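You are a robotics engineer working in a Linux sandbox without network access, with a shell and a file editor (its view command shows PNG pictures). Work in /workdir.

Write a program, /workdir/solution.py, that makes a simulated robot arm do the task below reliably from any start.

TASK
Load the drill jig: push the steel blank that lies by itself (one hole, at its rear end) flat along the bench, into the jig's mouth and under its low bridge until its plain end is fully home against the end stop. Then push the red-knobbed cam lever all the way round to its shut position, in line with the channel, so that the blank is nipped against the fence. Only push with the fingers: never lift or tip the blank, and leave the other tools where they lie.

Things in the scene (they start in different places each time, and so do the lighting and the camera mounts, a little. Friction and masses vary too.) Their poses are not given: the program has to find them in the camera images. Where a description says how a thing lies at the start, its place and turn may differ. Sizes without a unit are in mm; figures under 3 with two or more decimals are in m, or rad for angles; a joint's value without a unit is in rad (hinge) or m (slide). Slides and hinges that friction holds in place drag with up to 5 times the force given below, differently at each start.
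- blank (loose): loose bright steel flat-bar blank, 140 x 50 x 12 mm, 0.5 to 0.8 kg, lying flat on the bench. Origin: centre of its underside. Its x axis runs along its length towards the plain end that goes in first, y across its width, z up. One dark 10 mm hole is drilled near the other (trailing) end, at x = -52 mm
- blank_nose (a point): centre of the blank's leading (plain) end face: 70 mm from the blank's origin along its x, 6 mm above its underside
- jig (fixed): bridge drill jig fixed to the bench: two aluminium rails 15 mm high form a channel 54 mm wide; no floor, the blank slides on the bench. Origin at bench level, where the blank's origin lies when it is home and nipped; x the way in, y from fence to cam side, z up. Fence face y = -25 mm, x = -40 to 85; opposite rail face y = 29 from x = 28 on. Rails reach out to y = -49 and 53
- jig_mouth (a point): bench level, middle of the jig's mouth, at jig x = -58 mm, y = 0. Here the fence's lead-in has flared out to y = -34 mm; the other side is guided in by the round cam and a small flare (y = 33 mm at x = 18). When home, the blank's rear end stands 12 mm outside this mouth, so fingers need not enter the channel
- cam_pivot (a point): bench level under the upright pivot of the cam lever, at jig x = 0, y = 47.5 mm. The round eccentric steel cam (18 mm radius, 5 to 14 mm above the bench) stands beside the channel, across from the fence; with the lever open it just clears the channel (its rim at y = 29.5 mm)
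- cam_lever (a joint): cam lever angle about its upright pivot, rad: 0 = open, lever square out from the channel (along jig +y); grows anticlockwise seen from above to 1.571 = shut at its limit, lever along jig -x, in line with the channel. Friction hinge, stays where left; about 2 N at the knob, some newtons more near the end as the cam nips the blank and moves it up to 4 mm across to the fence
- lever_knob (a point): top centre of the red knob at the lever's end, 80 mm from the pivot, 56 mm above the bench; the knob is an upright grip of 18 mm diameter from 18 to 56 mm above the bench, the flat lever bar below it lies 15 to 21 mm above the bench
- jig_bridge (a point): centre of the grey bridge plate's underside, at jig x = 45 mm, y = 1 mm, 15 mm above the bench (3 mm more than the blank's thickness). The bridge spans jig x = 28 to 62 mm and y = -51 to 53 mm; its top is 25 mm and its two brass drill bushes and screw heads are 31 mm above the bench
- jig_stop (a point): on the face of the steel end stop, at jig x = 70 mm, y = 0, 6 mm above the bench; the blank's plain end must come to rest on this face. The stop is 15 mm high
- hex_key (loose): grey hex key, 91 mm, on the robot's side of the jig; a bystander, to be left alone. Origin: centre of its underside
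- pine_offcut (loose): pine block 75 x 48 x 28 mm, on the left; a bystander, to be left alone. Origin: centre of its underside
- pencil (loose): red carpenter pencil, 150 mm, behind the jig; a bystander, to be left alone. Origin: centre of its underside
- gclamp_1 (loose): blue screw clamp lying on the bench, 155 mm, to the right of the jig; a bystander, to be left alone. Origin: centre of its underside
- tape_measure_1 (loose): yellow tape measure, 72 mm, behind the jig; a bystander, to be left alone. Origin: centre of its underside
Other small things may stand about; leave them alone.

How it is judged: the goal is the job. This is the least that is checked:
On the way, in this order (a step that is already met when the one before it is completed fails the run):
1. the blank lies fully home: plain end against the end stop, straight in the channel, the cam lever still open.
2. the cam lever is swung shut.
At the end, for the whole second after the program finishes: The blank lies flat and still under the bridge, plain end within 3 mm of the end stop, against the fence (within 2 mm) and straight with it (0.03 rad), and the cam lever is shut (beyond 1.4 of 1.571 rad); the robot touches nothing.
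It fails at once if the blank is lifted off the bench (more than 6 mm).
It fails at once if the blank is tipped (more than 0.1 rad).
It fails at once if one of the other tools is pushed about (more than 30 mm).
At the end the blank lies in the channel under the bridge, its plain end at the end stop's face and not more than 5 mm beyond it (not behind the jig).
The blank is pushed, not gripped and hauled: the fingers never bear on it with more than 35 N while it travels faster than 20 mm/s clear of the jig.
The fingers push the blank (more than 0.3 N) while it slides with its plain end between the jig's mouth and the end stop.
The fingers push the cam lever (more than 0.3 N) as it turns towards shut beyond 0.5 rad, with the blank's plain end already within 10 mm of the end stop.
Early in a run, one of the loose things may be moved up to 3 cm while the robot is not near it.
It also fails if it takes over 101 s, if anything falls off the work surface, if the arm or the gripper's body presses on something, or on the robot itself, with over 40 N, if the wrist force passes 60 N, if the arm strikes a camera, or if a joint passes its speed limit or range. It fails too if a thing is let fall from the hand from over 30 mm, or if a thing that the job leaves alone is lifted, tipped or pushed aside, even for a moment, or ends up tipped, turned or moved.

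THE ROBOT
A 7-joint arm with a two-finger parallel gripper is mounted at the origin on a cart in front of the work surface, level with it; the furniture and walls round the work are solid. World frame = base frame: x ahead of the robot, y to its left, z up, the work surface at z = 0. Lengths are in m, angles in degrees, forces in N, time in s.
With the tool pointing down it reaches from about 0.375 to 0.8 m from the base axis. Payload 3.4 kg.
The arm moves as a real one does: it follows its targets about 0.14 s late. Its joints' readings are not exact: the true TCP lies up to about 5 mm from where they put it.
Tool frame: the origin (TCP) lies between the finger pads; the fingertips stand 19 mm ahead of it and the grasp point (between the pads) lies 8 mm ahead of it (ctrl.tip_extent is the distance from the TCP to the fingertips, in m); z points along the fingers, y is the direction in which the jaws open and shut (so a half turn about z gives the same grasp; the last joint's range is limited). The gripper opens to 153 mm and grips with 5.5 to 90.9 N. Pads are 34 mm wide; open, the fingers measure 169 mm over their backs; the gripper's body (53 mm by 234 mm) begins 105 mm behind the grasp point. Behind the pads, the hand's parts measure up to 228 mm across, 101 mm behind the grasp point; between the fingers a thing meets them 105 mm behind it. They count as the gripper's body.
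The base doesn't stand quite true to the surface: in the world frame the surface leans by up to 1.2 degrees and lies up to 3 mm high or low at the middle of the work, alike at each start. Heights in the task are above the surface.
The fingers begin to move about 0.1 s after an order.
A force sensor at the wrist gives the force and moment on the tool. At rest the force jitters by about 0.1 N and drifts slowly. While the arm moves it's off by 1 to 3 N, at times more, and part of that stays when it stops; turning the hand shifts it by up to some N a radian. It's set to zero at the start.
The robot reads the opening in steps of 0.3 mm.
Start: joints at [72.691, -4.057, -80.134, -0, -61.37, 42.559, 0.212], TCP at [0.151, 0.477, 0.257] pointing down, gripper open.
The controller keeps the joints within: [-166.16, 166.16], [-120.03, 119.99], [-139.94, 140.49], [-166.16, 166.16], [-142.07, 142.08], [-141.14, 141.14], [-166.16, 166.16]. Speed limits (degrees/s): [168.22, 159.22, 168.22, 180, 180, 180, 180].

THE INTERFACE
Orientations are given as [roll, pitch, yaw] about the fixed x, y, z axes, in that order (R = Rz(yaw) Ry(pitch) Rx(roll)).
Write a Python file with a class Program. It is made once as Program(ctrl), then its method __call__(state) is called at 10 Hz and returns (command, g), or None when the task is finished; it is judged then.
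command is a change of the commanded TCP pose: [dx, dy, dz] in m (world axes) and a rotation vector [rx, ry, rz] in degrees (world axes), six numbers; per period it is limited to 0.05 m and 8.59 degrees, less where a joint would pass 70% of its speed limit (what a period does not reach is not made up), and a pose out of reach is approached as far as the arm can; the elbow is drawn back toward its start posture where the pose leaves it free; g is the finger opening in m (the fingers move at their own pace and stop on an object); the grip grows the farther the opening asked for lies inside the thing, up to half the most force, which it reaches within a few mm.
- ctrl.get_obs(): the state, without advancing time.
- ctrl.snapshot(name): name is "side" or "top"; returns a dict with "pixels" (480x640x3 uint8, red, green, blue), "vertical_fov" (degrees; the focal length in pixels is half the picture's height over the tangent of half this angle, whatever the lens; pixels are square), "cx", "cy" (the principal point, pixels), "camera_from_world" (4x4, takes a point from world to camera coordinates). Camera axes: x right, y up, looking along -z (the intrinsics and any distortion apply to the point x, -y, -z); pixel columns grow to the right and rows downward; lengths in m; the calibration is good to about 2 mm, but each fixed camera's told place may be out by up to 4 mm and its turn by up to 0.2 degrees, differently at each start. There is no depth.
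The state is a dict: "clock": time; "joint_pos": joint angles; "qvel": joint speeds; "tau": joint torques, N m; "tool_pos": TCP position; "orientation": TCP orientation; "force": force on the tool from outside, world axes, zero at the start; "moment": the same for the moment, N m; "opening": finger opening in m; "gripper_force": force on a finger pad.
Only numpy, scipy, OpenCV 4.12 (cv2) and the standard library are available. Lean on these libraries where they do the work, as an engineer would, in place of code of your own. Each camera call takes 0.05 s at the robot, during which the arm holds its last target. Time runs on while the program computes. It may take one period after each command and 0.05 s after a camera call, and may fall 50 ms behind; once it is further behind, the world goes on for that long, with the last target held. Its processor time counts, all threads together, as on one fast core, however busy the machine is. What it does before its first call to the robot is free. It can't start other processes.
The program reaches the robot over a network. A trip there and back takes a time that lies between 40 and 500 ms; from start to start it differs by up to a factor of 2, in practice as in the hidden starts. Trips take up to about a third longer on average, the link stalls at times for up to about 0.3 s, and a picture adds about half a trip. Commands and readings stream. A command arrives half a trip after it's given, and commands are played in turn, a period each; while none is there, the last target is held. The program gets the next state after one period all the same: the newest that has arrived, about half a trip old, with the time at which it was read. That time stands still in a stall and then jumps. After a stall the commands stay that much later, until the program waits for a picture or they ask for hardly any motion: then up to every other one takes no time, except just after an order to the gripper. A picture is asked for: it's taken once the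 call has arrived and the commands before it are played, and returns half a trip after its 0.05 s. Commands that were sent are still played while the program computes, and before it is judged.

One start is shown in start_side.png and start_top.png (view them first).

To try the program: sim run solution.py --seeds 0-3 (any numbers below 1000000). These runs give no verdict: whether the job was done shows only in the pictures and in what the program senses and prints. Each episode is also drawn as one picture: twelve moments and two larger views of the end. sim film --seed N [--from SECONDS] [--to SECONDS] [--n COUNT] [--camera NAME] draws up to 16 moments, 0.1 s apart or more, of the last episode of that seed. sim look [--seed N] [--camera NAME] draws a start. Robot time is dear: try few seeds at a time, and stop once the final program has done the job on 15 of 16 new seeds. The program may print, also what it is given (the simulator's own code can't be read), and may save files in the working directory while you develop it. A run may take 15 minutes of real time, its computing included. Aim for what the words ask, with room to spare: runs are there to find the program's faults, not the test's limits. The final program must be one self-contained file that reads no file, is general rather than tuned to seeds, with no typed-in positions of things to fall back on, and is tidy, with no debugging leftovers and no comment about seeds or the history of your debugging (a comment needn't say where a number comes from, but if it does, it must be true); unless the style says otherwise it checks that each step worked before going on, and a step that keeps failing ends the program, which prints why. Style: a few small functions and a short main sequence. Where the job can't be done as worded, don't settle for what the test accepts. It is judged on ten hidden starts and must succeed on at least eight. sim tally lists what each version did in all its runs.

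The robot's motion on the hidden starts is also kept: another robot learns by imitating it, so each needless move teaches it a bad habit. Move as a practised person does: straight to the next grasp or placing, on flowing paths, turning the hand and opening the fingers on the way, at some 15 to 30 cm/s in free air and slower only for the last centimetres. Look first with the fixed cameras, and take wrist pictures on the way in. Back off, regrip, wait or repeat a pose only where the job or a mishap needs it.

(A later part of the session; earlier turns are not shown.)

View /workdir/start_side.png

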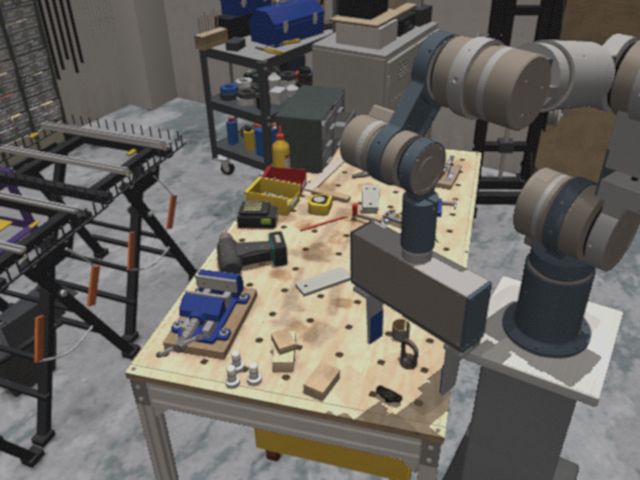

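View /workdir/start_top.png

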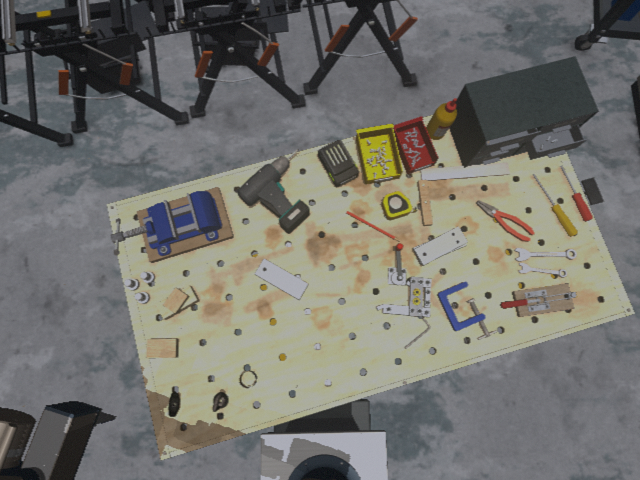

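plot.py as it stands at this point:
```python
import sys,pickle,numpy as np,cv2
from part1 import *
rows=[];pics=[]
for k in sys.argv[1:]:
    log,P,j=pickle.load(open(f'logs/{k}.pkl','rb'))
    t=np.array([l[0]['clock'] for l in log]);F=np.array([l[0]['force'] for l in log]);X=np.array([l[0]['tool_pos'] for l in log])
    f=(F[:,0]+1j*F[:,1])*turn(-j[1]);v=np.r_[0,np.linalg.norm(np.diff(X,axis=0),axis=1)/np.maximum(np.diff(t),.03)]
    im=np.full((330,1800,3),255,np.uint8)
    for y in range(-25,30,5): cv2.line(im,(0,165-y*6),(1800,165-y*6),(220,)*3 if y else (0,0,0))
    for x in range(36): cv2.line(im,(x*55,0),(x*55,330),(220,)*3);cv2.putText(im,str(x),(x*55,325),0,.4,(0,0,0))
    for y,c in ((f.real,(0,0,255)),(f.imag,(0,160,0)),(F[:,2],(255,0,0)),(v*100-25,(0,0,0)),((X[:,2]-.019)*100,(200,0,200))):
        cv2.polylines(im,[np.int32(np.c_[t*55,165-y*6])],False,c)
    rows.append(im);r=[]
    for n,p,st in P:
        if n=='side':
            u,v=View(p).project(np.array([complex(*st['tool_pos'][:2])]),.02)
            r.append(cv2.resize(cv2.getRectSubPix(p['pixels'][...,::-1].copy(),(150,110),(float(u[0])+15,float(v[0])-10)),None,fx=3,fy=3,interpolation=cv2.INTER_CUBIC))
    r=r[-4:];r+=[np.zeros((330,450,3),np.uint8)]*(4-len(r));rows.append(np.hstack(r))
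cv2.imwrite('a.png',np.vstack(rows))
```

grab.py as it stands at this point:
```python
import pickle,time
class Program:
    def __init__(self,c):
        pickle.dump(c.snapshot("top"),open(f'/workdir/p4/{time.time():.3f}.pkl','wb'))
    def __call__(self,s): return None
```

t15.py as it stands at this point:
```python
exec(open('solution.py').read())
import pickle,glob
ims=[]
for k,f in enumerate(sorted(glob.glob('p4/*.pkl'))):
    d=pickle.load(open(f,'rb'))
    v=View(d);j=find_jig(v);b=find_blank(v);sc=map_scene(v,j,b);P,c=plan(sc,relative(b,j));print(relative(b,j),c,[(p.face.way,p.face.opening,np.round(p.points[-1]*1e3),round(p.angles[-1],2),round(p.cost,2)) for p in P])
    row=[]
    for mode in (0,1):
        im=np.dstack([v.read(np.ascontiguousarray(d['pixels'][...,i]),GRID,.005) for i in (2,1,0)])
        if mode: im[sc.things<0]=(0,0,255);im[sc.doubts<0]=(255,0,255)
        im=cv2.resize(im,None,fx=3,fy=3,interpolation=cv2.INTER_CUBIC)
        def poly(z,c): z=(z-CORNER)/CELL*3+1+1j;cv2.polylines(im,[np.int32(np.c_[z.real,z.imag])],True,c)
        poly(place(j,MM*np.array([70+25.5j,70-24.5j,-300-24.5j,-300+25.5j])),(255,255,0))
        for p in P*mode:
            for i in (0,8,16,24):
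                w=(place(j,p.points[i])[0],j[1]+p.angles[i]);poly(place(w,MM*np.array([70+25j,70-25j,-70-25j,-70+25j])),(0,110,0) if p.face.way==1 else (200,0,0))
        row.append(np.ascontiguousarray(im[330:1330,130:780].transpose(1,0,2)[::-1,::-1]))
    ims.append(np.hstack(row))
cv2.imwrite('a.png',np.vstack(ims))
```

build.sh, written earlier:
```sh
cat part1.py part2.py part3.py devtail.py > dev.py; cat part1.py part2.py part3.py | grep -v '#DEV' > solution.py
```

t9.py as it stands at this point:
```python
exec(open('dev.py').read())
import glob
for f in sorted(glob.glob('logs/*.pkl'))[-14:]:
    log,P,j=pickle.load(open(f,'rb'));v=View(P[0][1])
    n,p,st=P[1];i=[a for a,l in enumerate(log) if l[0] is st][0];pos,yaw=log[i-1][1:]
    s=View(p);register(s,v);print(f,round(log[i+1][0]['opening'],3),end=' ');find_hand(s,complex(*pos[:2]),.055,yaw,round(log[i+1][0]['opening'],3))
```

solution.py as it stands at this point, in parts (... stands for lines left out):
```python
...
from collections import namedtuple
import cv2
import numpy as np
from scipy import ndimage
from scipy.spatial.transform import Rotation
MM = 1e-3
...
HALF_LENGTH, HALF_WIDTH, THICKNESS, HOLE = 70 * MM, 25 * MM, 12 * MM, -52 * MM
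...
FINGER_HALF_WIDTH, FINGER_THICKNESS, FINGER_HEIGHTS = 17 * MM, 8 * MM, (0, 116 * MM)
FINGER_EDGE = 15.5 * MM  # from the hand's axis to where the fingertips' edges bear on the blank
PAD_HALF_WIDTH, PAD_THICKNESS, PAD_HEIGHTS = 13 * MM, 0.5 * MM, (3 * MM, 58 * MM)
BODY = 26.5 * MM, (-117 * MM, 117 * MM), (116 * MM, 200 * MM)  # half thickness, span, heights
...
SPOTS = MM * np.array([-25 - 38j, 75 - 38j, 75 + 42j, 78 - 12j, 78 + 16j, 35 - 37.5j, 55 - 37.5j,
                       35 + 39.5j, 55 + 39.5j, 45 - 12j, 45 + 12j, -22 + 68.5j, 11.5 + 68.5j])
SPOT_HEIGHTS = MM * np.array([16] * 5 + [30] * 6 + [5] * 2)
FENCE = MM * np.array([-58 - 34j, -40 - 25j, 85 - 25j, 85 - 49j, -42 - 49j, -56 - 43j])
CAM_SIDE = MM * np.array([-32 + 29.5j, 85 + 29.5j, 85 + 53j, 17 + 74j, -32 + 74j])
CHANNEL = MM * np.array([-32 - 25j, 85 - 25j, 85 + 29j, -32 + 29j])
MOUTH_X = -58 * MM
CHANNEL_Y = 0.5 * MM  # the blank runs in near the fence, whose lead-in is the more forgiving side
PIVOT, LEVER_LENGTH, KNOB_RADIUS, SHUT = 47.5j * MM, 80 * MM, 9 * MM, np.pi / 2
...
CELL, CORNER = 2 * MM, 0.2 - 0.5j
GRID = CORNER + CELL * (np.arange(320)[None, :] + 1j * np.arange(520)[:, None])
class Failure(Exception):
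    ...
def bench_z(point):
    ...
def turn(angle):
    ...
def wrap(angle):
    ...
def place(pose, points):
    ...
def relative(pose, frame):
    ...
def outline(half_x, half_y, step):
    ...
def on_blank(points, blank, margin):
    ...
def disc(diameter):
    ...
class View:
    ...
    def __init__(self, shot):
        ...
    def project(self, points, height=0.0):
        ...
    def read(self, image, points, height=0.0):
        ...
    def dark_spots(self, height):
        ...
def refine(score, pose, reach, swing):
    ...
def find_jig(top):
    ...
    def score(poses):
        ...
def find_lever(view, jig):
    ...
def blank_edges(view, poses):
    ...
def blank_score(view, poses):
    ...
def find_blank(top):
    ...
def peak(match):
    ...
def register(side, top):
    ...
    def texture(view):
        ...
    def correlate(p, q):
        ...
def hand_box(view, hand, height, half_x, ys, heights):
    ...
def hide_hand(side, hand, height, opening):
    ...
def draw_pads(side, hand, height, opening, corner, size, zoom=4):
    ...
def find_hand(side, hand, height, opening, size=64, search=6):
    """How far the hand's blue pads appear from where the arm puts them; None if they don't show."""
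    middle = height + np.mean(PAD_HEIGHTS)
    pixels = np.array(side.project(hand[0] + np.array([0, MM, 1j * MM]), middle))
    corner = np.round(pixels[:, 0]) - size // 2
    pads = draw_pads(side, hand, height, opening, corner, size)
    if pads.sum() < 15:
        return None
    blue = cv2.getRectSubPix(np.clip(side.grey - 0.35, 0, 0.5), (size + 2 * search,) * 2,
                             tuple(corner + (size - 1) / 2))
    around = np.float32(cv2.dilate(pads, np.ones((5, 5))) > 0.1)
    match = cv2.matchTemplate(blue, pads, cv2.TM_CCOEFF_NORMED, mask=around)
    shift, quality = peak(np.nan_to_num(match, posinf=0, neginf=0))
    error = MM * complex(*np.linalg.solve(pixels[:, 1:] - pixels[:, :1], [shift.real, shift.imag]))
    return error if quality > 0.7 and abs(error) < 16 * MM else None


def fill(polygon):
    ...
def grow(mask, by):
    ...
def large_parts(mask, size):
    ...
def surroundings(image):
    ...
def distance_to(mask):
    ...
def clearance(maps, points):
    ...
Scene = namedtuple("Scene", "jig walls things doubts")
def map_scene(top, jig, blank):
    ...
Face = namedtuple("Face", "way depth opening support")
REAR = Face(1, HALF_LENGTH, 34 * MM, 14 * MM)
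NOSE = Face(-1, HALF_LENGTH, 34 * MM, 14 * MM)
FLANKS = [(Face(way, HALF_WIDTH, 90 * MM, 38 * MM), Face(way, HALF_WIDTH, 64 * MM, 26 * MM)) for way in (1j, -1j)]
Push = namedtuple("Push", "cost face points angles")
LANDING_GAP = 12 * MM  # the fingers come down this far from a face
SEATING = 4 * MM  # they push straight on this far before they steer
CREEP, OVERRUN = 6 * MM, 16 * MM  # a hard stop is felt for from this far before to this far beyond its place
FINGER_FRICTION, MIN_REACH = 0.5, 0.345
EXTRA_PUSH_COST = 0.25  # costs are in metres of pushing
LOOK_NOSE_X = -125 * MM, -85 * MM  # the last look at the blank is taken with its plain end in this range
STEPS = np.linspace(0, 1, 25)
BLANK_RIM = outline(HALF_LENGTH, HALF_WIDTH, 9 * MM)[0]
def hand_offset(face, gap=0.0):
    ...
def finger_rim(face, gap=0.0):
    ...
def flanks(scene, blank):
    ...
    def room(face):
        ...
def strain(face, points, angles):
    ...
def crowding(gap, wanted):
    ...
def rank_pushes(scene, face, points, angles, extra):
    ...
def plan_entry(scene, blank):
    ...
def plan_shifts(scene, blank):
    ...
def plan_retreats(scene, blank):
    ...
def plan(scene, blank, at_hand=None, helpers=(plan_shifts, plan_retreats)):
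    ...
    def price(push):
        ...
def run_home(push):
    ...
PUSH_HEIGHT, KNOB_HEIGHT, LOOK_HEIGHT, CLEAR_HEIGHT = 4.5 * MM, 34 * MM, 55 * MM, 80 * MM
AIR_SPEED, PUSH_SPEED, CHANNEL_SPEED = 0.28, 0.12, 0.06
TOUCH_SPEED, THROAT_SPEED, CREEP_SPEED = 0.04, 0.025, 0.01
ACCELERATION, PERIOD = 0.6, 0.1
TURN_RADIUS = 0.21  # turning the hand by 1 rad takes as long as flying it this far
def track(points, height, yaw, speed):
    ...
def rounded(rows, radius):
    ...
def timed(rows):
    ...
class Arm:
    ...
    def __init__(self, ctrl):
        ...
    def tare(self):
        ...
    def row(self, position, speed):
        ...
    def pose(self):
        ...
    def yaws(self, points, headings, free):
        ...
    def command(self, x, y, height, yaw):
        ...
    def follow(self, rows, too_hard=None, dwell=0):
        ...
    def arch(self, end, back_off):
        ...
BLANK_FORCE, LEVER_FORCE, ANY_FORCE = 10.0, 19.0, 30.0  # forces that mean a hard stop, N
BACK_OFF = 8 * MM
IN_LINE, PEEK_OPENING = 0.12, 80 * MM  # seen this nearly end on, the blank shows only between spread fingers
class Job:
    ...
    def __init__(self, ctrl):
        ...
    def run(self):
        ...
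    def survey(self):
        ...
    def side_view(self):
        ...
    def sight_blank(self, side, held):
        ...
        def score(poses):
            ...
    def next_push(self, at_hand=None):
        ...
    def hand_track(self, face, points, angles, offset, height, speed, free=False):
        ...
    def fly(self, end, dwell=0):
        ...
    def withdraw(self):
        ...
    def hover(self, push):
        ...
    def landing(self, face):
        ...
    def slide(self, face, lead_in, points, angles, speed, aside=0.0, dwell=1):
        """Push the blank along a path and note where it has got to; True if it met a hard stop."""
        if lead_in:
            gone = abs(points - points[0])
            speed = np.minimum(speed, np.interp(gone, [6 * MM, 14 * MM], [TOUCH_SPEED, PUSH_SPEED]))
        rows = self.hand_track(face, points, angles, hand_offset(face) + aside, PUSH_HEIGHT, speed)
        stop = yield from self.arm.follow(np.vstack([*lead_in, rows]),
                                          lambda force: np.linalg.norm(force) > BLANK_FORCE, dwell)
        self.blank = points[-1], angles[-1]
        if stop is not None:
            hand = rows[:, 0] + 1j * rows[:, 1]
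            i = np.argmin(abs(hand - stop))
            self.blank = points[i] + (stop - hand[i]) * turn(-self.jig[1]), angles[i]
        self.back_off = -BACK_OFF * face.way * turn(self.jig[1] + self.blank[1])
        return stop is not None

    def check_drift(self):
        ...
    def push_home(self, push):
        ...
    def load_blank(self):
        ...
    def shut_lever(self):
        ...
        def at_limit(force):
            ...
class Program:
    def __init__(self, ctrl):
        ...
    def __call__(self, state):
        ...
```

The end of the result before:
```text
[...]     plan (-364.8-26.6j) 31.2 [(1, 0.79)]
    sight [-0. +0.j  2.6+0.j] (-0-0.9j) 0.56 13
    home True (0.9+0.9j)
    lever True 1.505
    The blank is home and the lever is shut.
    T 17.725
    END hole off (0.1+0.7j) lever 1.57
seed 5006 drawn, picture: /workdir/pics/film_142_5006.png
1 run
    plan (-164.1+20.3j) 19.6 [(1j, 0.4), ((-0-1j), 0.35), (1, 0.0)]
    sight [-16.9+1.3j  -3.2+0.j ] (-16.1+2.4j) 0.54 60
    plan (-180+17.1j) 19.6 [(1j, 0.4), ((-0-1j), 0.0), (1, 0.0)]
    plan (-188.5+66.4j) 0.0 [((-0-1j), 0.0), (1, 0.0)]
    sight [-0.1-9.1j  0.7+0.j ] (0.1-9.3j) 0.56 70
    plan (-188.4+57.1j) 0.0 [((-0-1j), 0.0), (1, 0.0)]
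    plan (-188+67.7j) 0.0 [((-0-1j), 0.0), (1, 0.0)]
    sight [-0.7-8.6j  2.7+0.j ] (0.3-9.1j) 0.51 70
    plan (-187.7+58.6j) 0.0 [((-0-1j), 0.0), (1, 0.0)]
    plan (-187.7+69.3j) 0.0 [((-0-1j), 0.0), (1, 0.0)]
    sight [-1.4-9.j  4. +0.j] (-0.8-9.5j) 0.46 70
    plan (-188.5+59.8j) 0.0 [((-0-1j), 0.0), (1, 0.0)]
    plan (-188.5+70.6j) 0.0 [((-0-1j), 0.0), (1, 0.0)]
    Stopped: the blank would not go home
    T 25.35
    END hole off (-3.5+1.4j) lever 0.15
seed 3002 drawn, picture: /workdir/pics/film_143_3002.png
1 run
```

```bash
cd /workdir && cat o3002.txt; sim tally | tail -2; L=$(ls -t logs | head -1); echo $L; python3 plot.py ${L%.pkl}
```

View /workdir/pics/film_143_3002.png

View /workdir/a.png

```text
seed 3002: ran (20.75 s, 0.21 s of it while the program computed)
  peaks (forces smoothed over 0.04 s; joint_speed as a share of its limit): {'wrist_N': 33.09, 'joint_speed': 0.38}
  printed:
    LOG 19282650
    plan (-257.7-26.6j) 27.3 [(1, 0.97)]
    hand (3-5.2j) 0.76
    sight [ 0.6-3.2j -3. +0.j ] (-0.5-0.7j) 0.54 22
    plan (-257.8-27.4j) 27.3 [(1, 0.95)]
    sight [0. -5.9j 0.5+0.j ] -5.8j 0.62 18
    home True (8.1+0.6j)
    lever True 1.53
    The blank is home and the lever is shut.
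    T 16.95
    END hole off (1.6-1.5j) lever 1.605
seed 3002 drawn, picture: /workdir/pics/film_74_3002.png
1 run
version 26, dev.py: 2 runs, on seeds 3002,5006; peak wrist force 54 N, highest fall 0 mm, largest shift of a thing to be left alone 0 mm
The program as it stands hasn't run.
20581132.pkl
```

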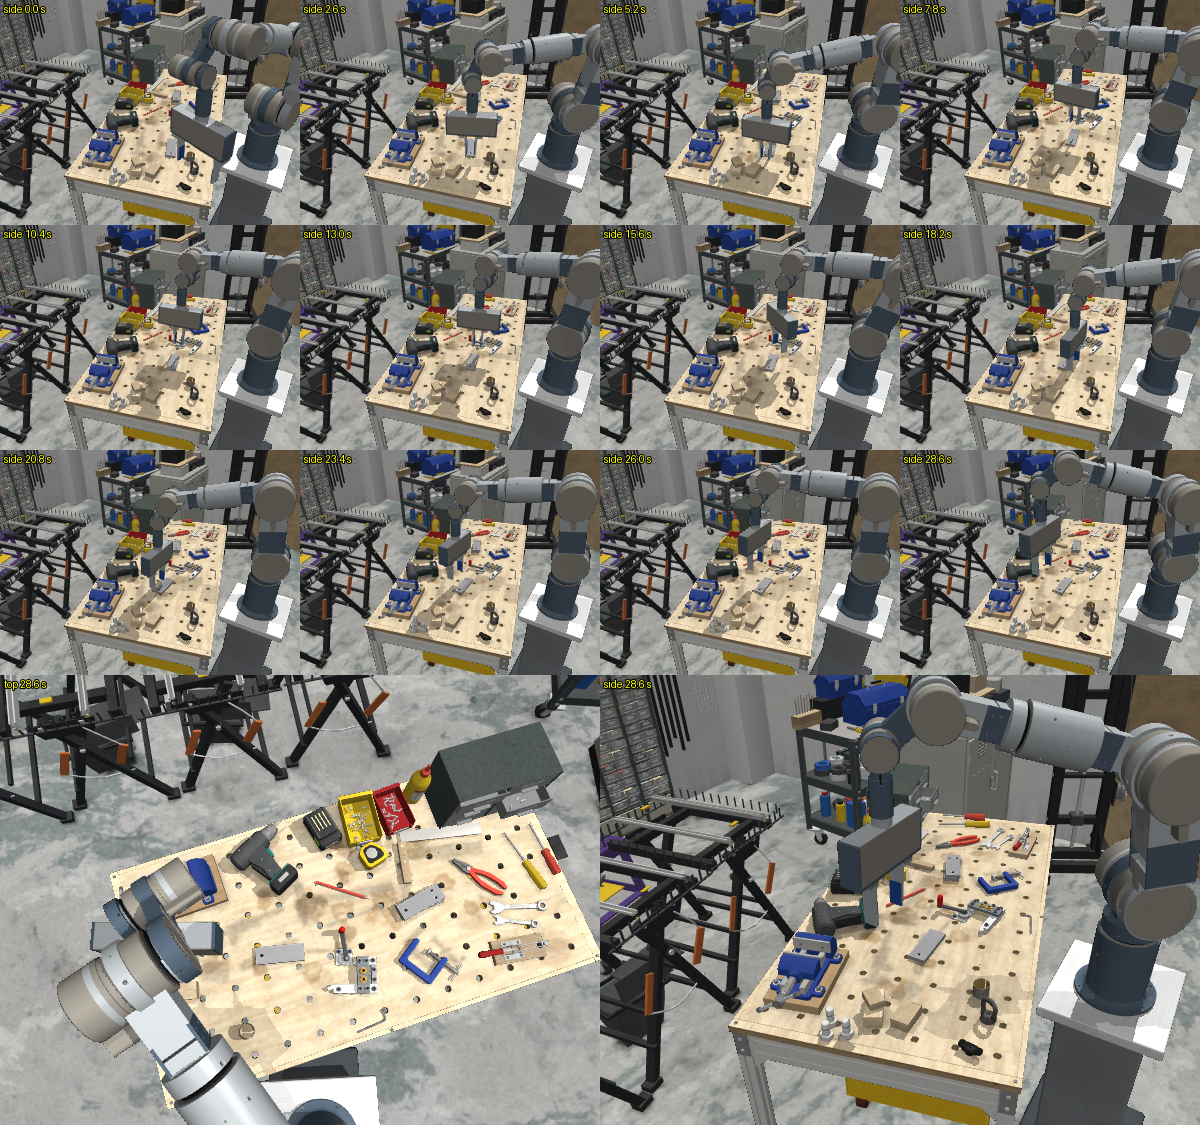

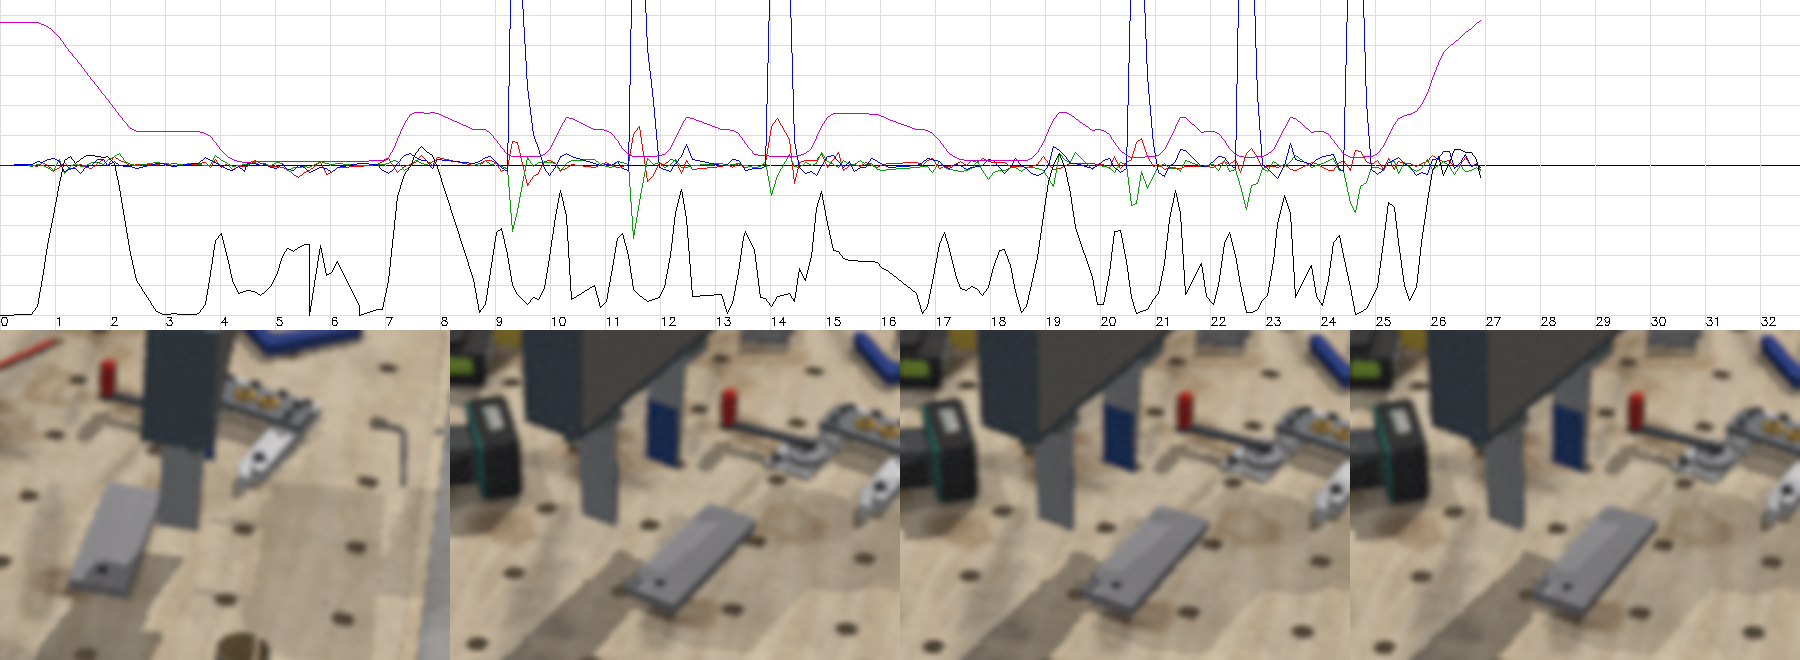

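```bash
cd /workdir && cat > t18.py <<'E'
exec(open('solution.py').read().replace("return error if quality > 0.7 and abs(error) < 16 * MM else None","return np.round(error*1e3,1),round(quality,2),round(float(pads.sum()))"))
import pickle,sys,glob,os
def looks(f):
    log,P,j=pickle.load(open(f,'rb'));top=View(P[0][1]);out=[]
    for n,p,st in P[1:]:
        if n!='side': continue
        s=View(p);register(s,top)
        pt=complex(*st['tool_pos'][:2]);hand=pt,np.radians(st['orientation'][2]);h=st['tool_pos'][2]-.019-bench_z(pt)
        a=np.degrees(wrap(2*(hand[1]-np.angle(pt-complex(*s.eye[:2]))))/2)
        out.append((round(a),round(h*1e3),round(st['opening']*1e3),find_hand(s,hand,h,st['opening'])))
    return out
for f in ('logs/20581132.pkl','logs/20546174.pkl','logs/19282650.pkl'):
    print(f)
    for o in looks(f): print('  ',o)
print()
for f in sorted(glob.glob('logs/*.pkl'),key=os.path.getmtime)[-45:]:
    try: L=looks(f)
    except Exception as e: continue
    if L and abs(L[0][0])<20: print(f,L[:3])
E
python3 t18.py | sed 's/np.complex128//g'
```

```text
logs/20581132.pkl
   (-2, 56, 34, ((4-3.4j), 0.76, 28))
   (-2, 56, 79, ((6.4-9j), 0.81, 34))
   (-34, 5, 34, ((-0.5-4.2j), 0.97, 120))
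   (-17, 83, 34, ((-7.6-3.8j), 0.84, 69))
   (-14, 75, 34, ((-11.8+17.6j), 0.89, 58))
   (-8, 74, 34, ((-11.3+16.9j), 0.84, 41))
   (86, 74, 90, None)
   (57, 75, 90, ((-8.8+11.8j), 0.98, 165))
   (57, 77, 90, ((-17.4+15.4j), 0.98, 169))
   (57, 75, 90, ((-15.9+14j), 0.99, 168))
logs/20546174.pkl
   (1, 65, 34, ((4.4-20j), 0.31, 27))
   (1, 56, 79, ((-4.2-3.7j), 0.31, 34))
   (-35, 5, 34, ((-3.3-9.6j), 0.88, 119))
logs/19282650.pkl
   (-2, 56, 34, ((4.1-4.2j), 0.76, 28))
   (-33, 5, 34, ((0.2-0.4j), 0.97, 118))

logs/17017260.pkl [(-18, 76, 28, ((-6.2+13.2j), 0.91, 84)), (-58, 5, 28, ((-6-7.6j), 0.96, 100)), (-33, 48, 1, None)]
logs/17536840.pkl [(9, 70, 28, ((-7.9+0.1j), 0.92, 53)), (-35, 5, 28, ((-5.5-7.9j), 0.97, 116)), (-25, 61, 1, None)]
logs/18107593.pkl [(18, 58, 34, ((1.8+0.8j), 0.96, 91)), (-31, 5, 34, ((1.2-5j), 0.96, 101))]
logs/18292396.pkl [(-15, 56, 34, ((2.6-2.2j), 0.91, 72)), (-14, 73, 34, ((-1.3+3.6j), 0.9, 70)), (-17, 5, 34, ((3.3-6.5j), 0.93, 68))]
logs/18366233.pkl [(-15, 56, 34, ((2.6-2.2j), 0.91, 72)), (-14, 70, 34, ((-0.9+2.3j), 0.91, 70)), (-17, 5, 34, ((3.1-6.1j), 0.94, 69))]
logs/18975888.pkl [(-2, 56, 34, ((2.9-1.4j), 0.79, 28)), (-33, 5, 34, ((-0.7-3.9j), 0.97, 119))]
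logs/19282650.pkl [(-2, 56, 34, ((4.1-4.2j), 0.76, 28)), (-33, 5, 34, ((0.2-0.4j), 0.97, 118))]
logs/19284053.pkl [(9, 56, 34, ((-3.2-7.1j), 0.92, 56)), (-39, 5, 34, ((-4.7-7.5j), 0.98, 127))]
logs/19719161.pkl [(-7, 58, 34, ((3.6j), 0.91, 48)), (-30, 5, 34, ((7-14.9j), 0.98, 102))]
logs/20353394.pkl [(1, 65, 34, ((4.4-20j), 0.31, 27)), (-29, 5, 34, ((-3.4-10.7j), 0.86, 105)), (-28, 54, 34, ((0.4-0.2j), 0.86, 108))]
logs/20546174.pkl [(1, 65, 34, ((4.4-20j), 0.31, 27)), (1, 56, 79, ((-4.2-3.7j), 0.31, 34)), (-35, 5, 34, ((-3.3-9.6j), 0.88, 119))]
logs/20581132.pkl [(-2, 56, 34, ((4-3.4j), 0.76, 28)), (-2, 56, 79, ((6.4-9j), 0.81, 34)), (-34, 5, 34, ((-0.5-4.2j), 0.97, 120))]
```

```bash
cd /workdir && cat > t18.py <<'E'
exec(open('solution.py').read().replace("return error if quality > 0.7 and abs(error) < 16 * MM else None","return np.round(error*1e3,1),round(quality,2),round(float(pads.sum()))"))
import pickle,sys,glob,os
def looks(f):
    log,P,j=pickle.load(open(f,'rb'));top=View(P[0][1]);out=[]
    for n,p,st in P[1:]:
        if n!='side': continue
        k=[i for i,l in enumerate(log) if l[0] is st]
        if not k: continue
        _,tg,yaw=log[k[0]-1]
        s=View(p);register(s,top)
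        pt=complex(*tg[:2]);hand=pt,yaw;h=tg[2]-.019-bench_z(pt)
        a=np.degrees(wrap(2*(hand[1]-np.angle(pt-complex(*s.eye[:2]))))/2)
        out.append((round(a),round(h*1e3),round(st['opening']*1e3),np.round(s.shift*1e3,1),find_hand(s,hand,h,st['opening'])))
    return out
for f in ('logs/20581132.pkl','logs/20546174.pkl','logs/19282650.pkl'):
    print(f)
    for o in looks(f): print('  ',o)
print()
for f in sorted(glob.glob('logs/*.pkl'),key=os.path.getmtime)[-45:]:
    try: L=looks(f)
    except Exception as e: continue
    if L and abs(L[0][0])<20: print(f,[(l[0],l[-1]) for l in L[:3]])
log,P,j=pickle.load(open('logs/20581132.pkl','rb'))
for st,tg,yaw in log[70:100]: print(round(st['clock'],1),np.round(st['tool_pos']*1e3),np.round(tg*1e3),np.round(st['force']))
E
python3 t18.py | sed 's/np.complex128//g'
```

```text
logs/20581132.pkl
   (-2, 55, 34, (-4.9+6j), ((4.4-8.4j), 0.76, 28))
   (-2, 55, 79, (-4.9+5.8j), ((8.9-12.3j), 0.83, 32))
   (-33, 5, 34, (-5.3+6.4j), ((1.2+1.2j), 0.97, 119))
   (-13, 55, 34, (-5.6+6.4j), ((9.6-11.7j), 0.87, 56))
   (-13, 55, 34, (-5.6+6.7j), ((5.3-7.6j), 0.89, 56))
   (-8, 55, 34, (-5.6+6.7j), ((6-10.2j), 0.85, 40))
   (83, 55, 90, (-5.6+6.7j), None)
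   (57, 55, 90, (-5.6+6.7j), ((4.6-10.8j), 0.97, 162))
   (57, 55, 90, (-5.6+6.7j), ((2.7-9.1j), 0.98, 161))
   (57, 55, 90, (-5.8+6.7j), ((2.7-9.1j), 0.99, 163))
logs/20546174.pkl
   (1, 55, 34, (-0.9+1.3j), ((0.1-12.8j), 0.34, 30))
   (1, 55, 79, (-0.9+1.6j), ((-7.3+3.4j), 0.35, 33))
   (-34, 5, 34, (-1.3+0.9j), ((-0-1.6j), 0.89, 118))
logs/19282650.pkl
   (-2, 55, 34, (-4.9+6j), ((3-5.2j), 0.76, 28))
   (-33, 5, 34, (-5.3+6.4j), ((0.7+0.4j), 0.97, 117))

logs/17017260.pkl [(-17, ((7.2-7.9j), 0.92, 80)), (-56, ((8.1+4.8j), 0.94, 106)), (-33, None)]
logs/17536840.pkl [(10, ((-1.2-17.1j), 0.91, 56)), (-34, ((-1.4-4j), 0.98, 113)), (-25, None)]
logs/18107593.pkl [(18, ((2.2-3.2j), 0.96, 91)), (-30, ((5+0.6j), 0.96, 98))]
logs/18292396.pkl [(-15, ((1.4-4.4j), 0.91, 72)), (-14, ((6.2-15j), 0.91, 67)), (-17, ((3.3-6j), 0.94, 68))]
logs/18366233.pkl [(-15, ((1.5-3.9j), 0.91, 72)), (-14, ((6.4-15.9j), 0.91, 66)), (-17, ((3.3-6j), 0.94, 69))]
logs/18975888.pkl [(-2, ((2.7-4.6j), 0.8, 28)), (-33, ((1+1.1j), 0.97, 117))]
logs/19282650.pkl [(-2, ((3-5.2j), 0.76, 28)), (-33, ((0.7+0.4j), 0.97, 117))]
logs/19284053.pkl [(9, ((-4.5-7.8j), 0.91, 56)), (-39, ((-1.9-3.2j), 0.97, 125))]
logs/19719161.pkl [(-7, ((0.2+0.1j), 0.91, 48)), (-33, ((1.2-0.4j), 0.98, 109))]
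logs/20353394.pkl [(1, ((0.1-12.8j), 0.34, 30)), (-28, ((0.2-2j), 0.87, 101)), (-28, ((-4.7+0j), 0.86, 108))]
logs/20546174.pkl [(1, ((0.1-12.8j), 0.34, 30)), (1, ((-7.3+3.4j), 0.35, 33)), (-34, ((-0-1.6j), 0.89, 118))]
logs/20581132.pkl [(-2, ((4.4-8.4j), 0.76, 28)), (-2, ((8.9-12.3j), 0.83, 32)), (-33, ((1.2+1.2j), 0.97, 119))]
8.7 [457. -22.  79.] [453.  -8.  56.] [-0. -0.  1.]
8.8 [458. -21.  78.] [452.  -4.  44.] [ 1. -1.  1.]
8.9 [458. -18.  72.] [452.  -4.  36.] [ 0. -1.  1.]
9.0 [455. -10.  60.] [452.  -4.  30.] [ 0. -0.  0.]
9.1 [452.  -5.  48.] [451.  -1.  27.] [-0.  1. -0.]
9.2 [450.  -4.  37.] [451.   3.  27.] [-1.  0. -1.]
9.3 [451.  -4.  33.] [451.  -4.  33.] [-11.  -3.  68.]
9.4 [454.  -2.  33.] [451.  -6.  33.] [-8. -3. 46.]
9.6 [456.  -0.  33.] [452. -10.  39.] [ 1.  3. 13.]
9.7 [454.  -2.  34.] [452. -11.  51.] [-0.  2.  5.]
9.8 [453.  -4.  34.] [452. -11.  68.] [0. 1. 3.]
9.9 [451.  -8.  36.] [452. -12.  89.] [ 0. -1. -1.]
10.0 [450. -10.  45.] [453. -15. 100.] [ 0. -1. -2.]
10.1 [452. -11.  63.] [453. -15.  87.] [ 0. -0. -0.]
10.2 [453. -11.  81.] [453. -15.  80.] [-1.  1.  1.]
10.3 [457. -13.  99.] [453. -15.  78.] [0. 1. 2.]
10.4 [458. -15.  97.] [454. -14.  75.] [ 1. -0.  1.]
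10.8 [453. -15.  77.] [457. -11.  67.] [1. 0. 0.]
10.9 [454. -15.  78.] [462.  -6.  55.] [ 0. -0. -0.]
11.0 [455. -14.  77.] [463.  -4.  44.] [-0. -0.  0.]
11.1 [458. -12.  72.] [463.  -4.  35.] [-0.  0. -0.]
11.2 [462.  -7.  60.] [463.  -4.  30.] [1. 0. 1.]
11.3 [462.  -4.  46.] [462.  -0.  27.] [ 0.  0. -1.]
11.4 [462.  -4.  37.] [461.   3.  27.] [ 0. -0. -1.]
11.5 [462.  -4.  33.] [462.  -4.  33.] [-13.  -5.  67.]
11.6 [465.  -2.  33.] [463.  -6.  33.] [-6. -6. 53.]
11.8 [467.   1.  33.] [464. -10.  39.] [ 1.  3. 19.]
11.9 [465.  -2.  34.] [464. -11.  51.] [ 0.  2. 11.]
12.0 [464.  -4.  34.] [464. -11.  68.] [ 0. -0. -0.]
12.1 [462.  -7.  37.] [464. -11.  89.] [-0. -0. -1.]
```

```bash
cd /workdir && python3 - <<'E'
def sub(f,a,b):
    s=open(f).read();assert s.count(a)==1,(a,s.count(a));open(f,'w').write(s.replace(a,b))
sub('part1.py','    if pads.sum() < 15:\n','    if pads.sum() < 45:  # seen edge on, they do not tell how far away they are\n')
sub('part3.py','''        self.blank = points[-1], angles[-1]
        if stop is not None:
''','''        if stop is None:
            self.blank = points[-1], angles[-1]
        elif lead_in and self.arm.pose()[1] > 2 * PUSH_HEIGHT:
            self.arm.error = 0j  # the fingers came down on the blank: the hand's place has to be found anew
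        else:
''')
E
sh build.sh; grep -n "def slide" -A22 solution.py; sim run dev.py --seeds 3002 | tail -22
(cat dev.py; cat <<'E'
_fh=find_hand; _n=[0]
def find_hand(*a,**k):
    _n[0]+=1; e=_fh(*a,**k)
    return (e or 0)+0.016j if _n[0]==1 else e
E
) > inj3.py; sim run inj3.py --seeds 5004 | tail -22; sim tally | tail -3
```

```text
698:    def slide(self, face, lead_in, points, angles, speed, aside=0.0, dwell=1):
699-        """Push the blank along a path and note where it has got to; True if it met a hard stop."""
700-        if lead_in:
701-            gone = abs(points - points[0])
702-            speed = np.minimum(speed, np.interp(gone, [6 * MM, 14 * MM], [TOUCH_SPEED, PUSH_SPEED]))
703-        rows = self.hand_track(face, points, angles, hand_offset(face) + aside, PUSH_HEIGHT, speed)
704-        stop = yield from self.arm.follow(np.vstack([*lead_in, rows]),
705-                                          lambda force: np.linalg.norm(force) > BLANK_FORCE, dwell)
706-        if stop is None:
707-            self.blank = points[-1], angles[-1]
708-        elif lead_in and self.arm.pose()[1] > 2 * PUSH_HEIGHT:
709-            self.arm.error = 0j  # the fingers came down on the blank: the hand's place has to be found anew
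710-        else:
711-            hand = rows[:, 0] + 1j * rows[:, 1]
712-            i = np.argmin(abs(hand - stop))
713-            self.blank = points[i] + (stop - hand[i]) * turn(-self.jig[1]), angles[i]
714-        self.back_off = -BACK_OFF * face.way * turn(self.jig[1] + self.blank[1])
715-        return stop is not None
716-
717-    def check_drift(self):
718-        """How far the blank has drifted to its left on the fingers; None if it needs a fresh start."""
719-        seen = self.sight_blank(self.side_view(), held=True)
720-        if seen is None:
seed 3002: ran (21.57 s, 0.24 s of it while the program computed)
  peaks (forces smoothed over 0.04 s; joint_speed as a share of its limit): {'wrist_N': 36.55, 'joint_speed': 0.38}
  printed:
    LOG 20703743
    plan (-257.7-26.6j) 27.3 [(1, 0.97)]
    sight [-0.3-0.7j -0.8+0.j ] (-1-0.7j) 0.65 68
    plan (-258.3-27.6j) 27.3 [(1, 0.95)]
    sight [0.1-0.6j 0.5+0.j ] (-0-1.2j) 0.72 14
    home True (2.9+0.6j)
    lever True 1.57
    The blank is home and the lever is shut.
    T 17.7333
    END hole off (1.7-1.5j) lever 1.605
seed 3002 drawn, picture: /workdir/pics/film_144_3002.png
1 run
seed 5004: ran (22.51 s, 0.23 s of it while the program computed)
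  peaks (forces smoothed over 0.04 s; joint_speed as a share of its limit): {'wrist_N': 55.99, 'joint_speed': 0.38}
  printed:
    LOG 20733499
    plan (-266.5-7.8j) -8.9 [(1, 0.77)]
    hand (-1.2-3.9j) 0.96
    sight [0.7-1.3j 0.9+0.j ] (1.8-1.3j) 0.49 38
    plan (-264.9-9.3j) -8.9 [(1, 0.82)]
    plan (-264.9-9.3j) -8.9 [(1, 0.82)]
    hand (-4.9-1j) 0.95
    sight [-4.4+5.j  2. +0.j] (-4.2+5.2j) 0.53 43
    plan (-268.3-3.5j) -8.9 [(1, 0.71)]
    sight [0.1-0.8j 4.3+0.j ] (-0-3.2j) 0.57 22
    home True (0.6+0.7j)
    lever True 1.585
    The blank is home and the lever is shut.
    T 18.9667
    END hole off (0.5+0.2j) lever 1.585
seed 5004 drawn, picture: /workdir/pics/film_145_5004.png
1 run
version 27, dev.py: 1 runs, on seeds 3002; peak wrist force 36 N, highest fall 0 mm, largest shift of a thing to be left alone 0 mm
version 28, inj3.py: 1 runs, on seeds 5004; peak wrist force 56 N, highest fall 0 mm, largest shift of a thing to be left alone 0 mm
The program as it stands hasn't run.
```

```bash
cd /workdir && sim run solution.py --seeds 6000-6007 2>&1 | grep -v "^  printed\|drawn" | sed 's/  peaks.*limit): //'
```

```text
seed 6000: ran (23.46 s, 0.46 s of it while the program computed)
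{'wrist_N': 36.08, 'joint_speed': 0.48}
    The blank is home and the lever is shut.
seed 6001: ran (21.9 s, 0.34 s of it while the program computed)
{'wrist_N': 29.41, 'joint_speed': 0.38}
    The blank is home and the lever is shut.
seed 6002: ran (18.72 s, 0.28 s of it while the program computed)
{'wrist_N': 35.86, 'joint_speed': 0.39}
    The blank is home and the lever is shut.
seed 6003: ran (18.16 s, 0.28 s of it while the program computed)
{'wrist_N': 31.6, 'joint_speed': 0.4}
    The blank is home and the lever is shut.
seed 6004: ran (23.02 s, 0.41 s of it while the program computed)
{'wrist_N': 34.33, 'joint_speed': 0.48}
    The blank is home and the lever is shut.
seed 6005: ran (2.14 s, 0.68 s of it while the program computed)
{'wrist_N': 0.03, 'joint_speed': 0.0}
    Stopped: the blank cannot reach the jig without moving something that must be left alone
seed 6006: ran (23.57 s, 0.34 s of it while the program computed)
{'wrist_N': 27.62, 'joint_speed': 0.48}
    The blank is home and the lever is shut.
seed 6007: ran (23.18 s, 0.35 s of it while the program computed)
{'wrist_N': 29.61, 'joint_speed': 0.38}
    The blank is home and the lever is shut.
8 run
```

```bash
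cd /workdir && sim run solution.py --seeds 6008-6015 2>&1 | grep -v "^  printed\|drawn" | sed 's/  peaks.*limit): //'; sim tally | tail -1; ls -t pics | head -18
```

```text
seed 6008: ran (18.19 s, 0.33 s of it while the program computed)
{'wrist_N': 36.41, 'joint_speed': 0.39}
    The blank is home and the lever is shut.
seed 6009: ran (23.5 s, 0.38 s of it while the program computed)
{'wrist_N': 36.14, 'joint_speed': 0.48}
    The blank is home and the lever is shut.
seed 6010: ran (24.09 s, 0.43 s of it while the program computed)
{'wrist_N': 33.18, 'joint_speed': 0.47}
    The blank is home and the lever is shut.
seed 6011: ran (20.73 s, 0.29 s of it while the program computed)
{'wrist_N': 35.39, 'joint_speed': 0.39}
    The blank is home and the lever is shut.
seed 6012: ran (18.25 s, 0.24 s of it while the program computed)
{'wrist_N': 32.79, 'joint_speed': 0.38}
    The blank is home and the lever is shut.
seed 6013: ran (19.72 s, 0.86 s of it while the program computed)
{'wrist_N': 31.56, 'joint_speed': 0.41}
    The blank is home and the lever is shut.
seed 6014: ran (28.51 s, 0.92 s of it while the program computed)
{'wrist_N': 32.11, 'joint_speed': 0.47}
    The blank is home and the lever is shut.
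seed 6015: ran (21.83 s, 0.38 s of it while the program computed)
{'wrist_N': 30.17, 'joint_speed': 0.48}
    The blank is home and the lever is shut.
8 run
version 29, solution.py as it stands: 16 runs, on seeds 6000-6015; peak wrist force 36 N, highest fall 0 mm, largest shift of a thing to be left alone 0 mm
film_161_6015.png
film_161_6014.png
film_161_6013.png
film_161_6012.png
film_161_6011.png
film_161_6010.png
film_161_6009.png
film_161_6008.png
film_153_6007.png
film_153_6006.png
film_153_6004.png
film_153_6003.png
film_153_6002.png
film_153_6001.png
film_153_6000.png
film_145_5004.png
film_144_3002.png
film_143_3002.png
```

```bash
cd /workdir && rm p4/*; sim run grab.py --seeds 6005 >/dev/null; python3 t15.py; python3 - <<'E'
import cv2,glob,numpy as np
ims=[]
for f in sorted(glob.glob('pics/film_1[56][13]_60*.png'),key=lambda f:f[-8:]):
    im=cv2.imread(f)[675:,600:][170:330,270:470];im=cv2.resize(im,None,fx=2.2,fy=2.2,interpolation=cv2.INTER_CUBIC);cv2.putText(im,f[-8:-4],(5,22),0,.8,(0,0,255),2);ims.append(im)
ims+=[ims[0]*0]*(16-len(ims))
cv2.imwrite('b.png',np.vstack([np.hstack(ims[i:i+4]) for i in range(0,16,4)]))
E
grep -n "DEV\|seed\|pickle\|open(" solution.py; wc -l solution.py
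```

View /workdir/b.png

View /workdir/a.png

```text
(np.complex128(-0.3008337923070943+0.10954534392873863j), np.float64(-0.49241771664500633)) inf []
804 solution.py
```

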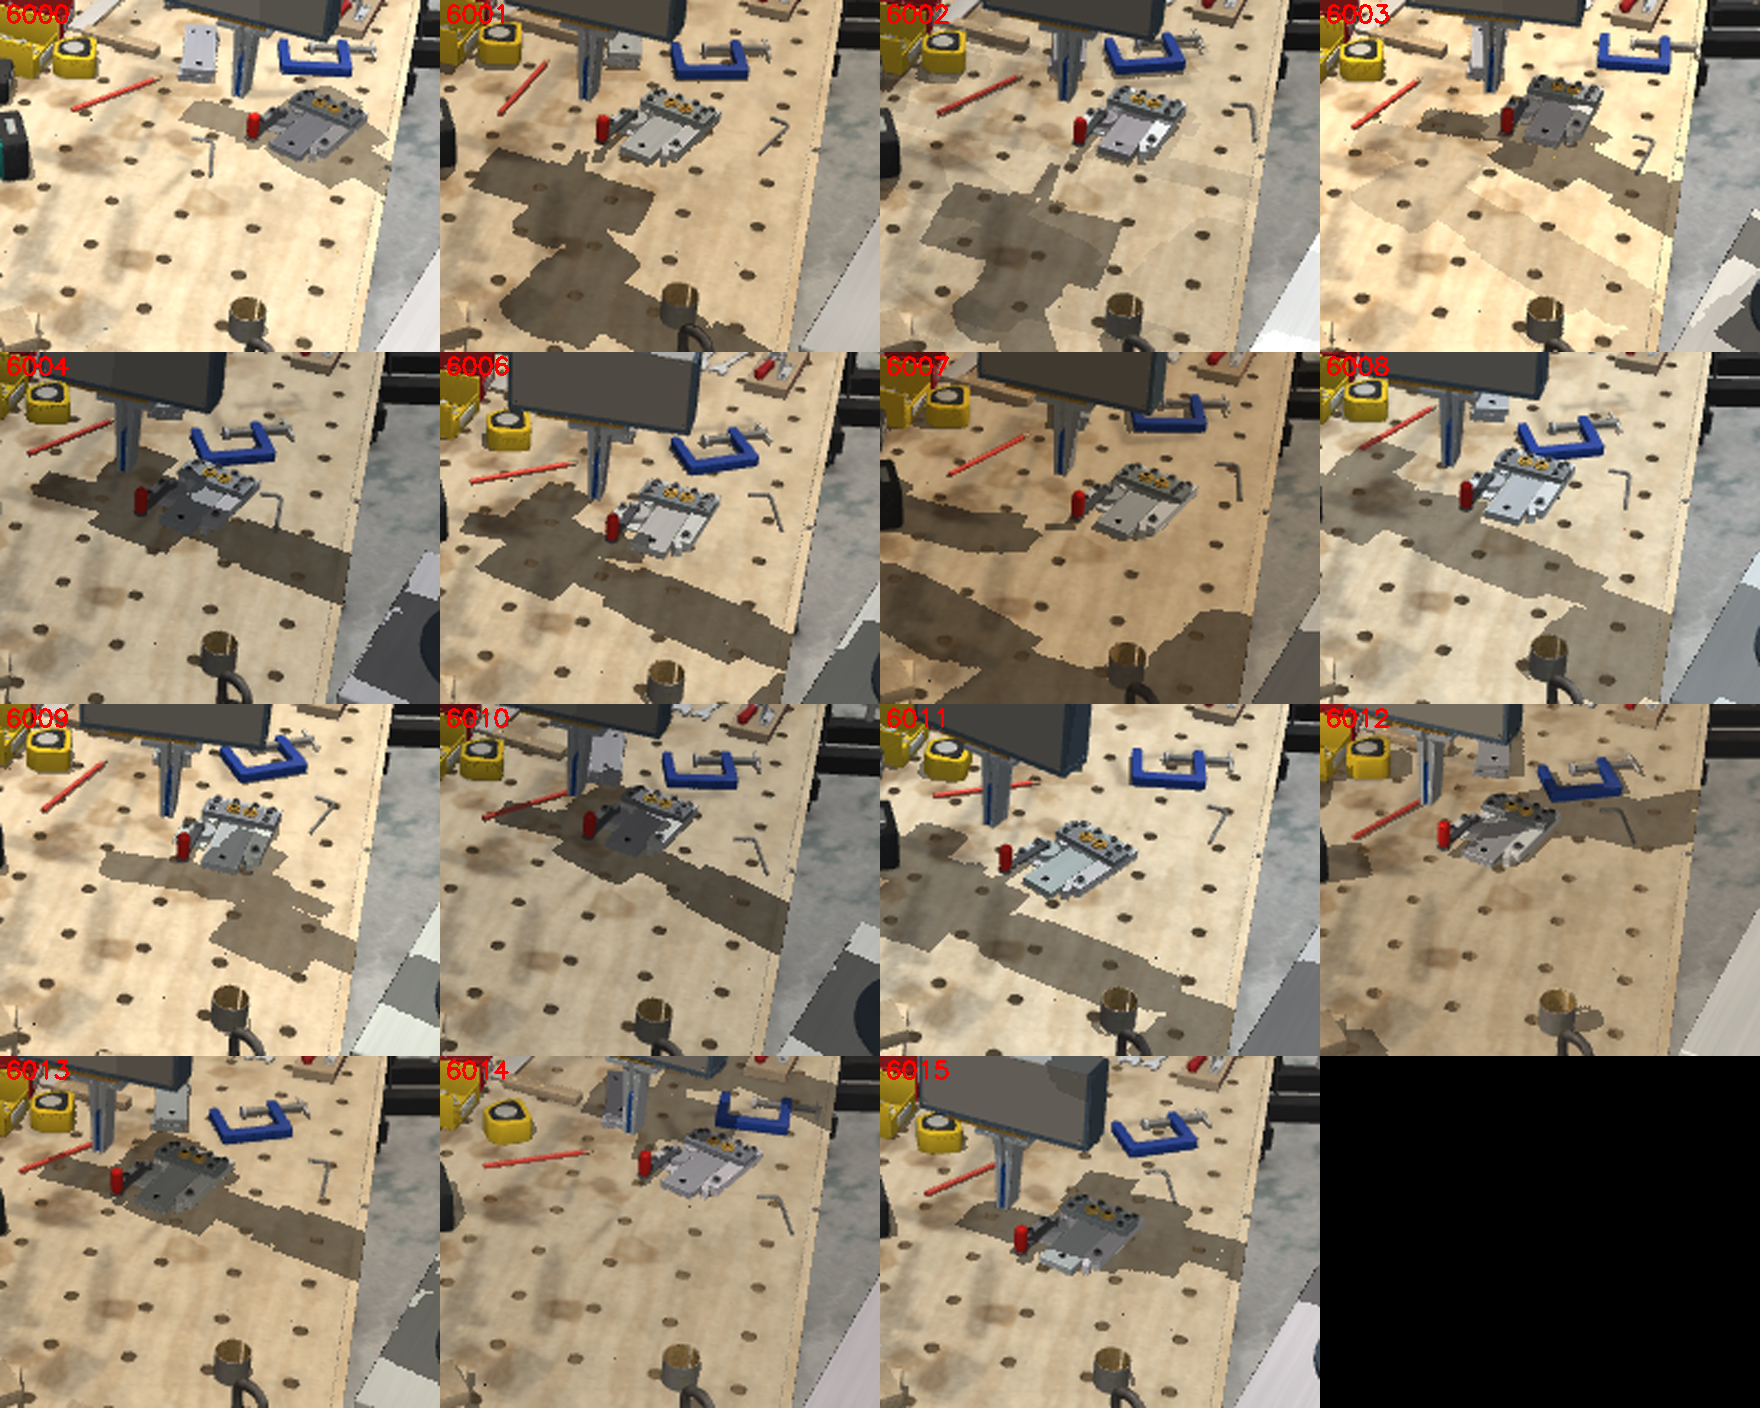

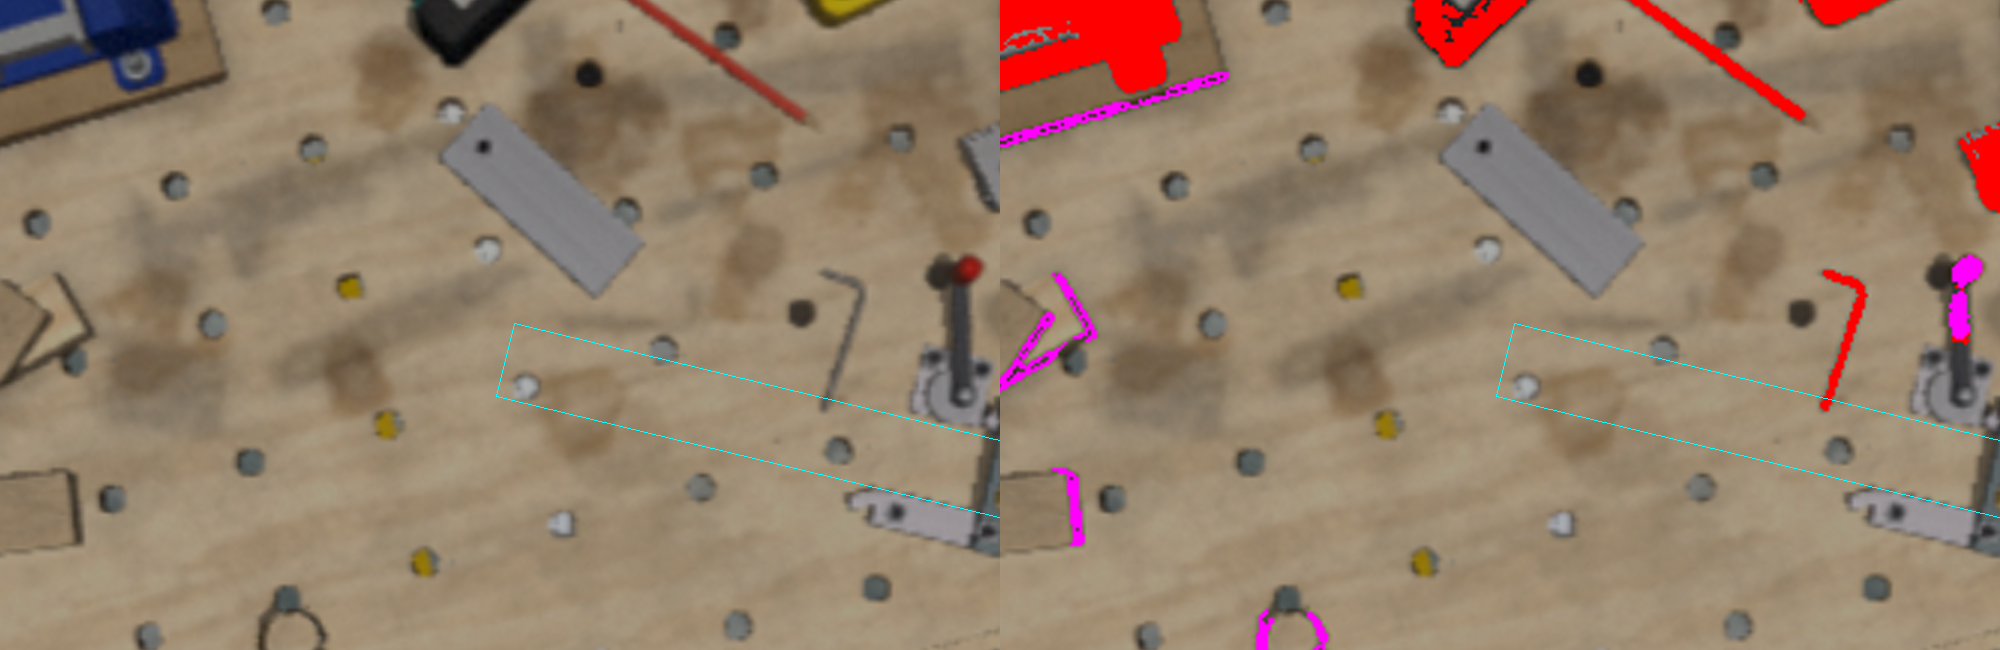

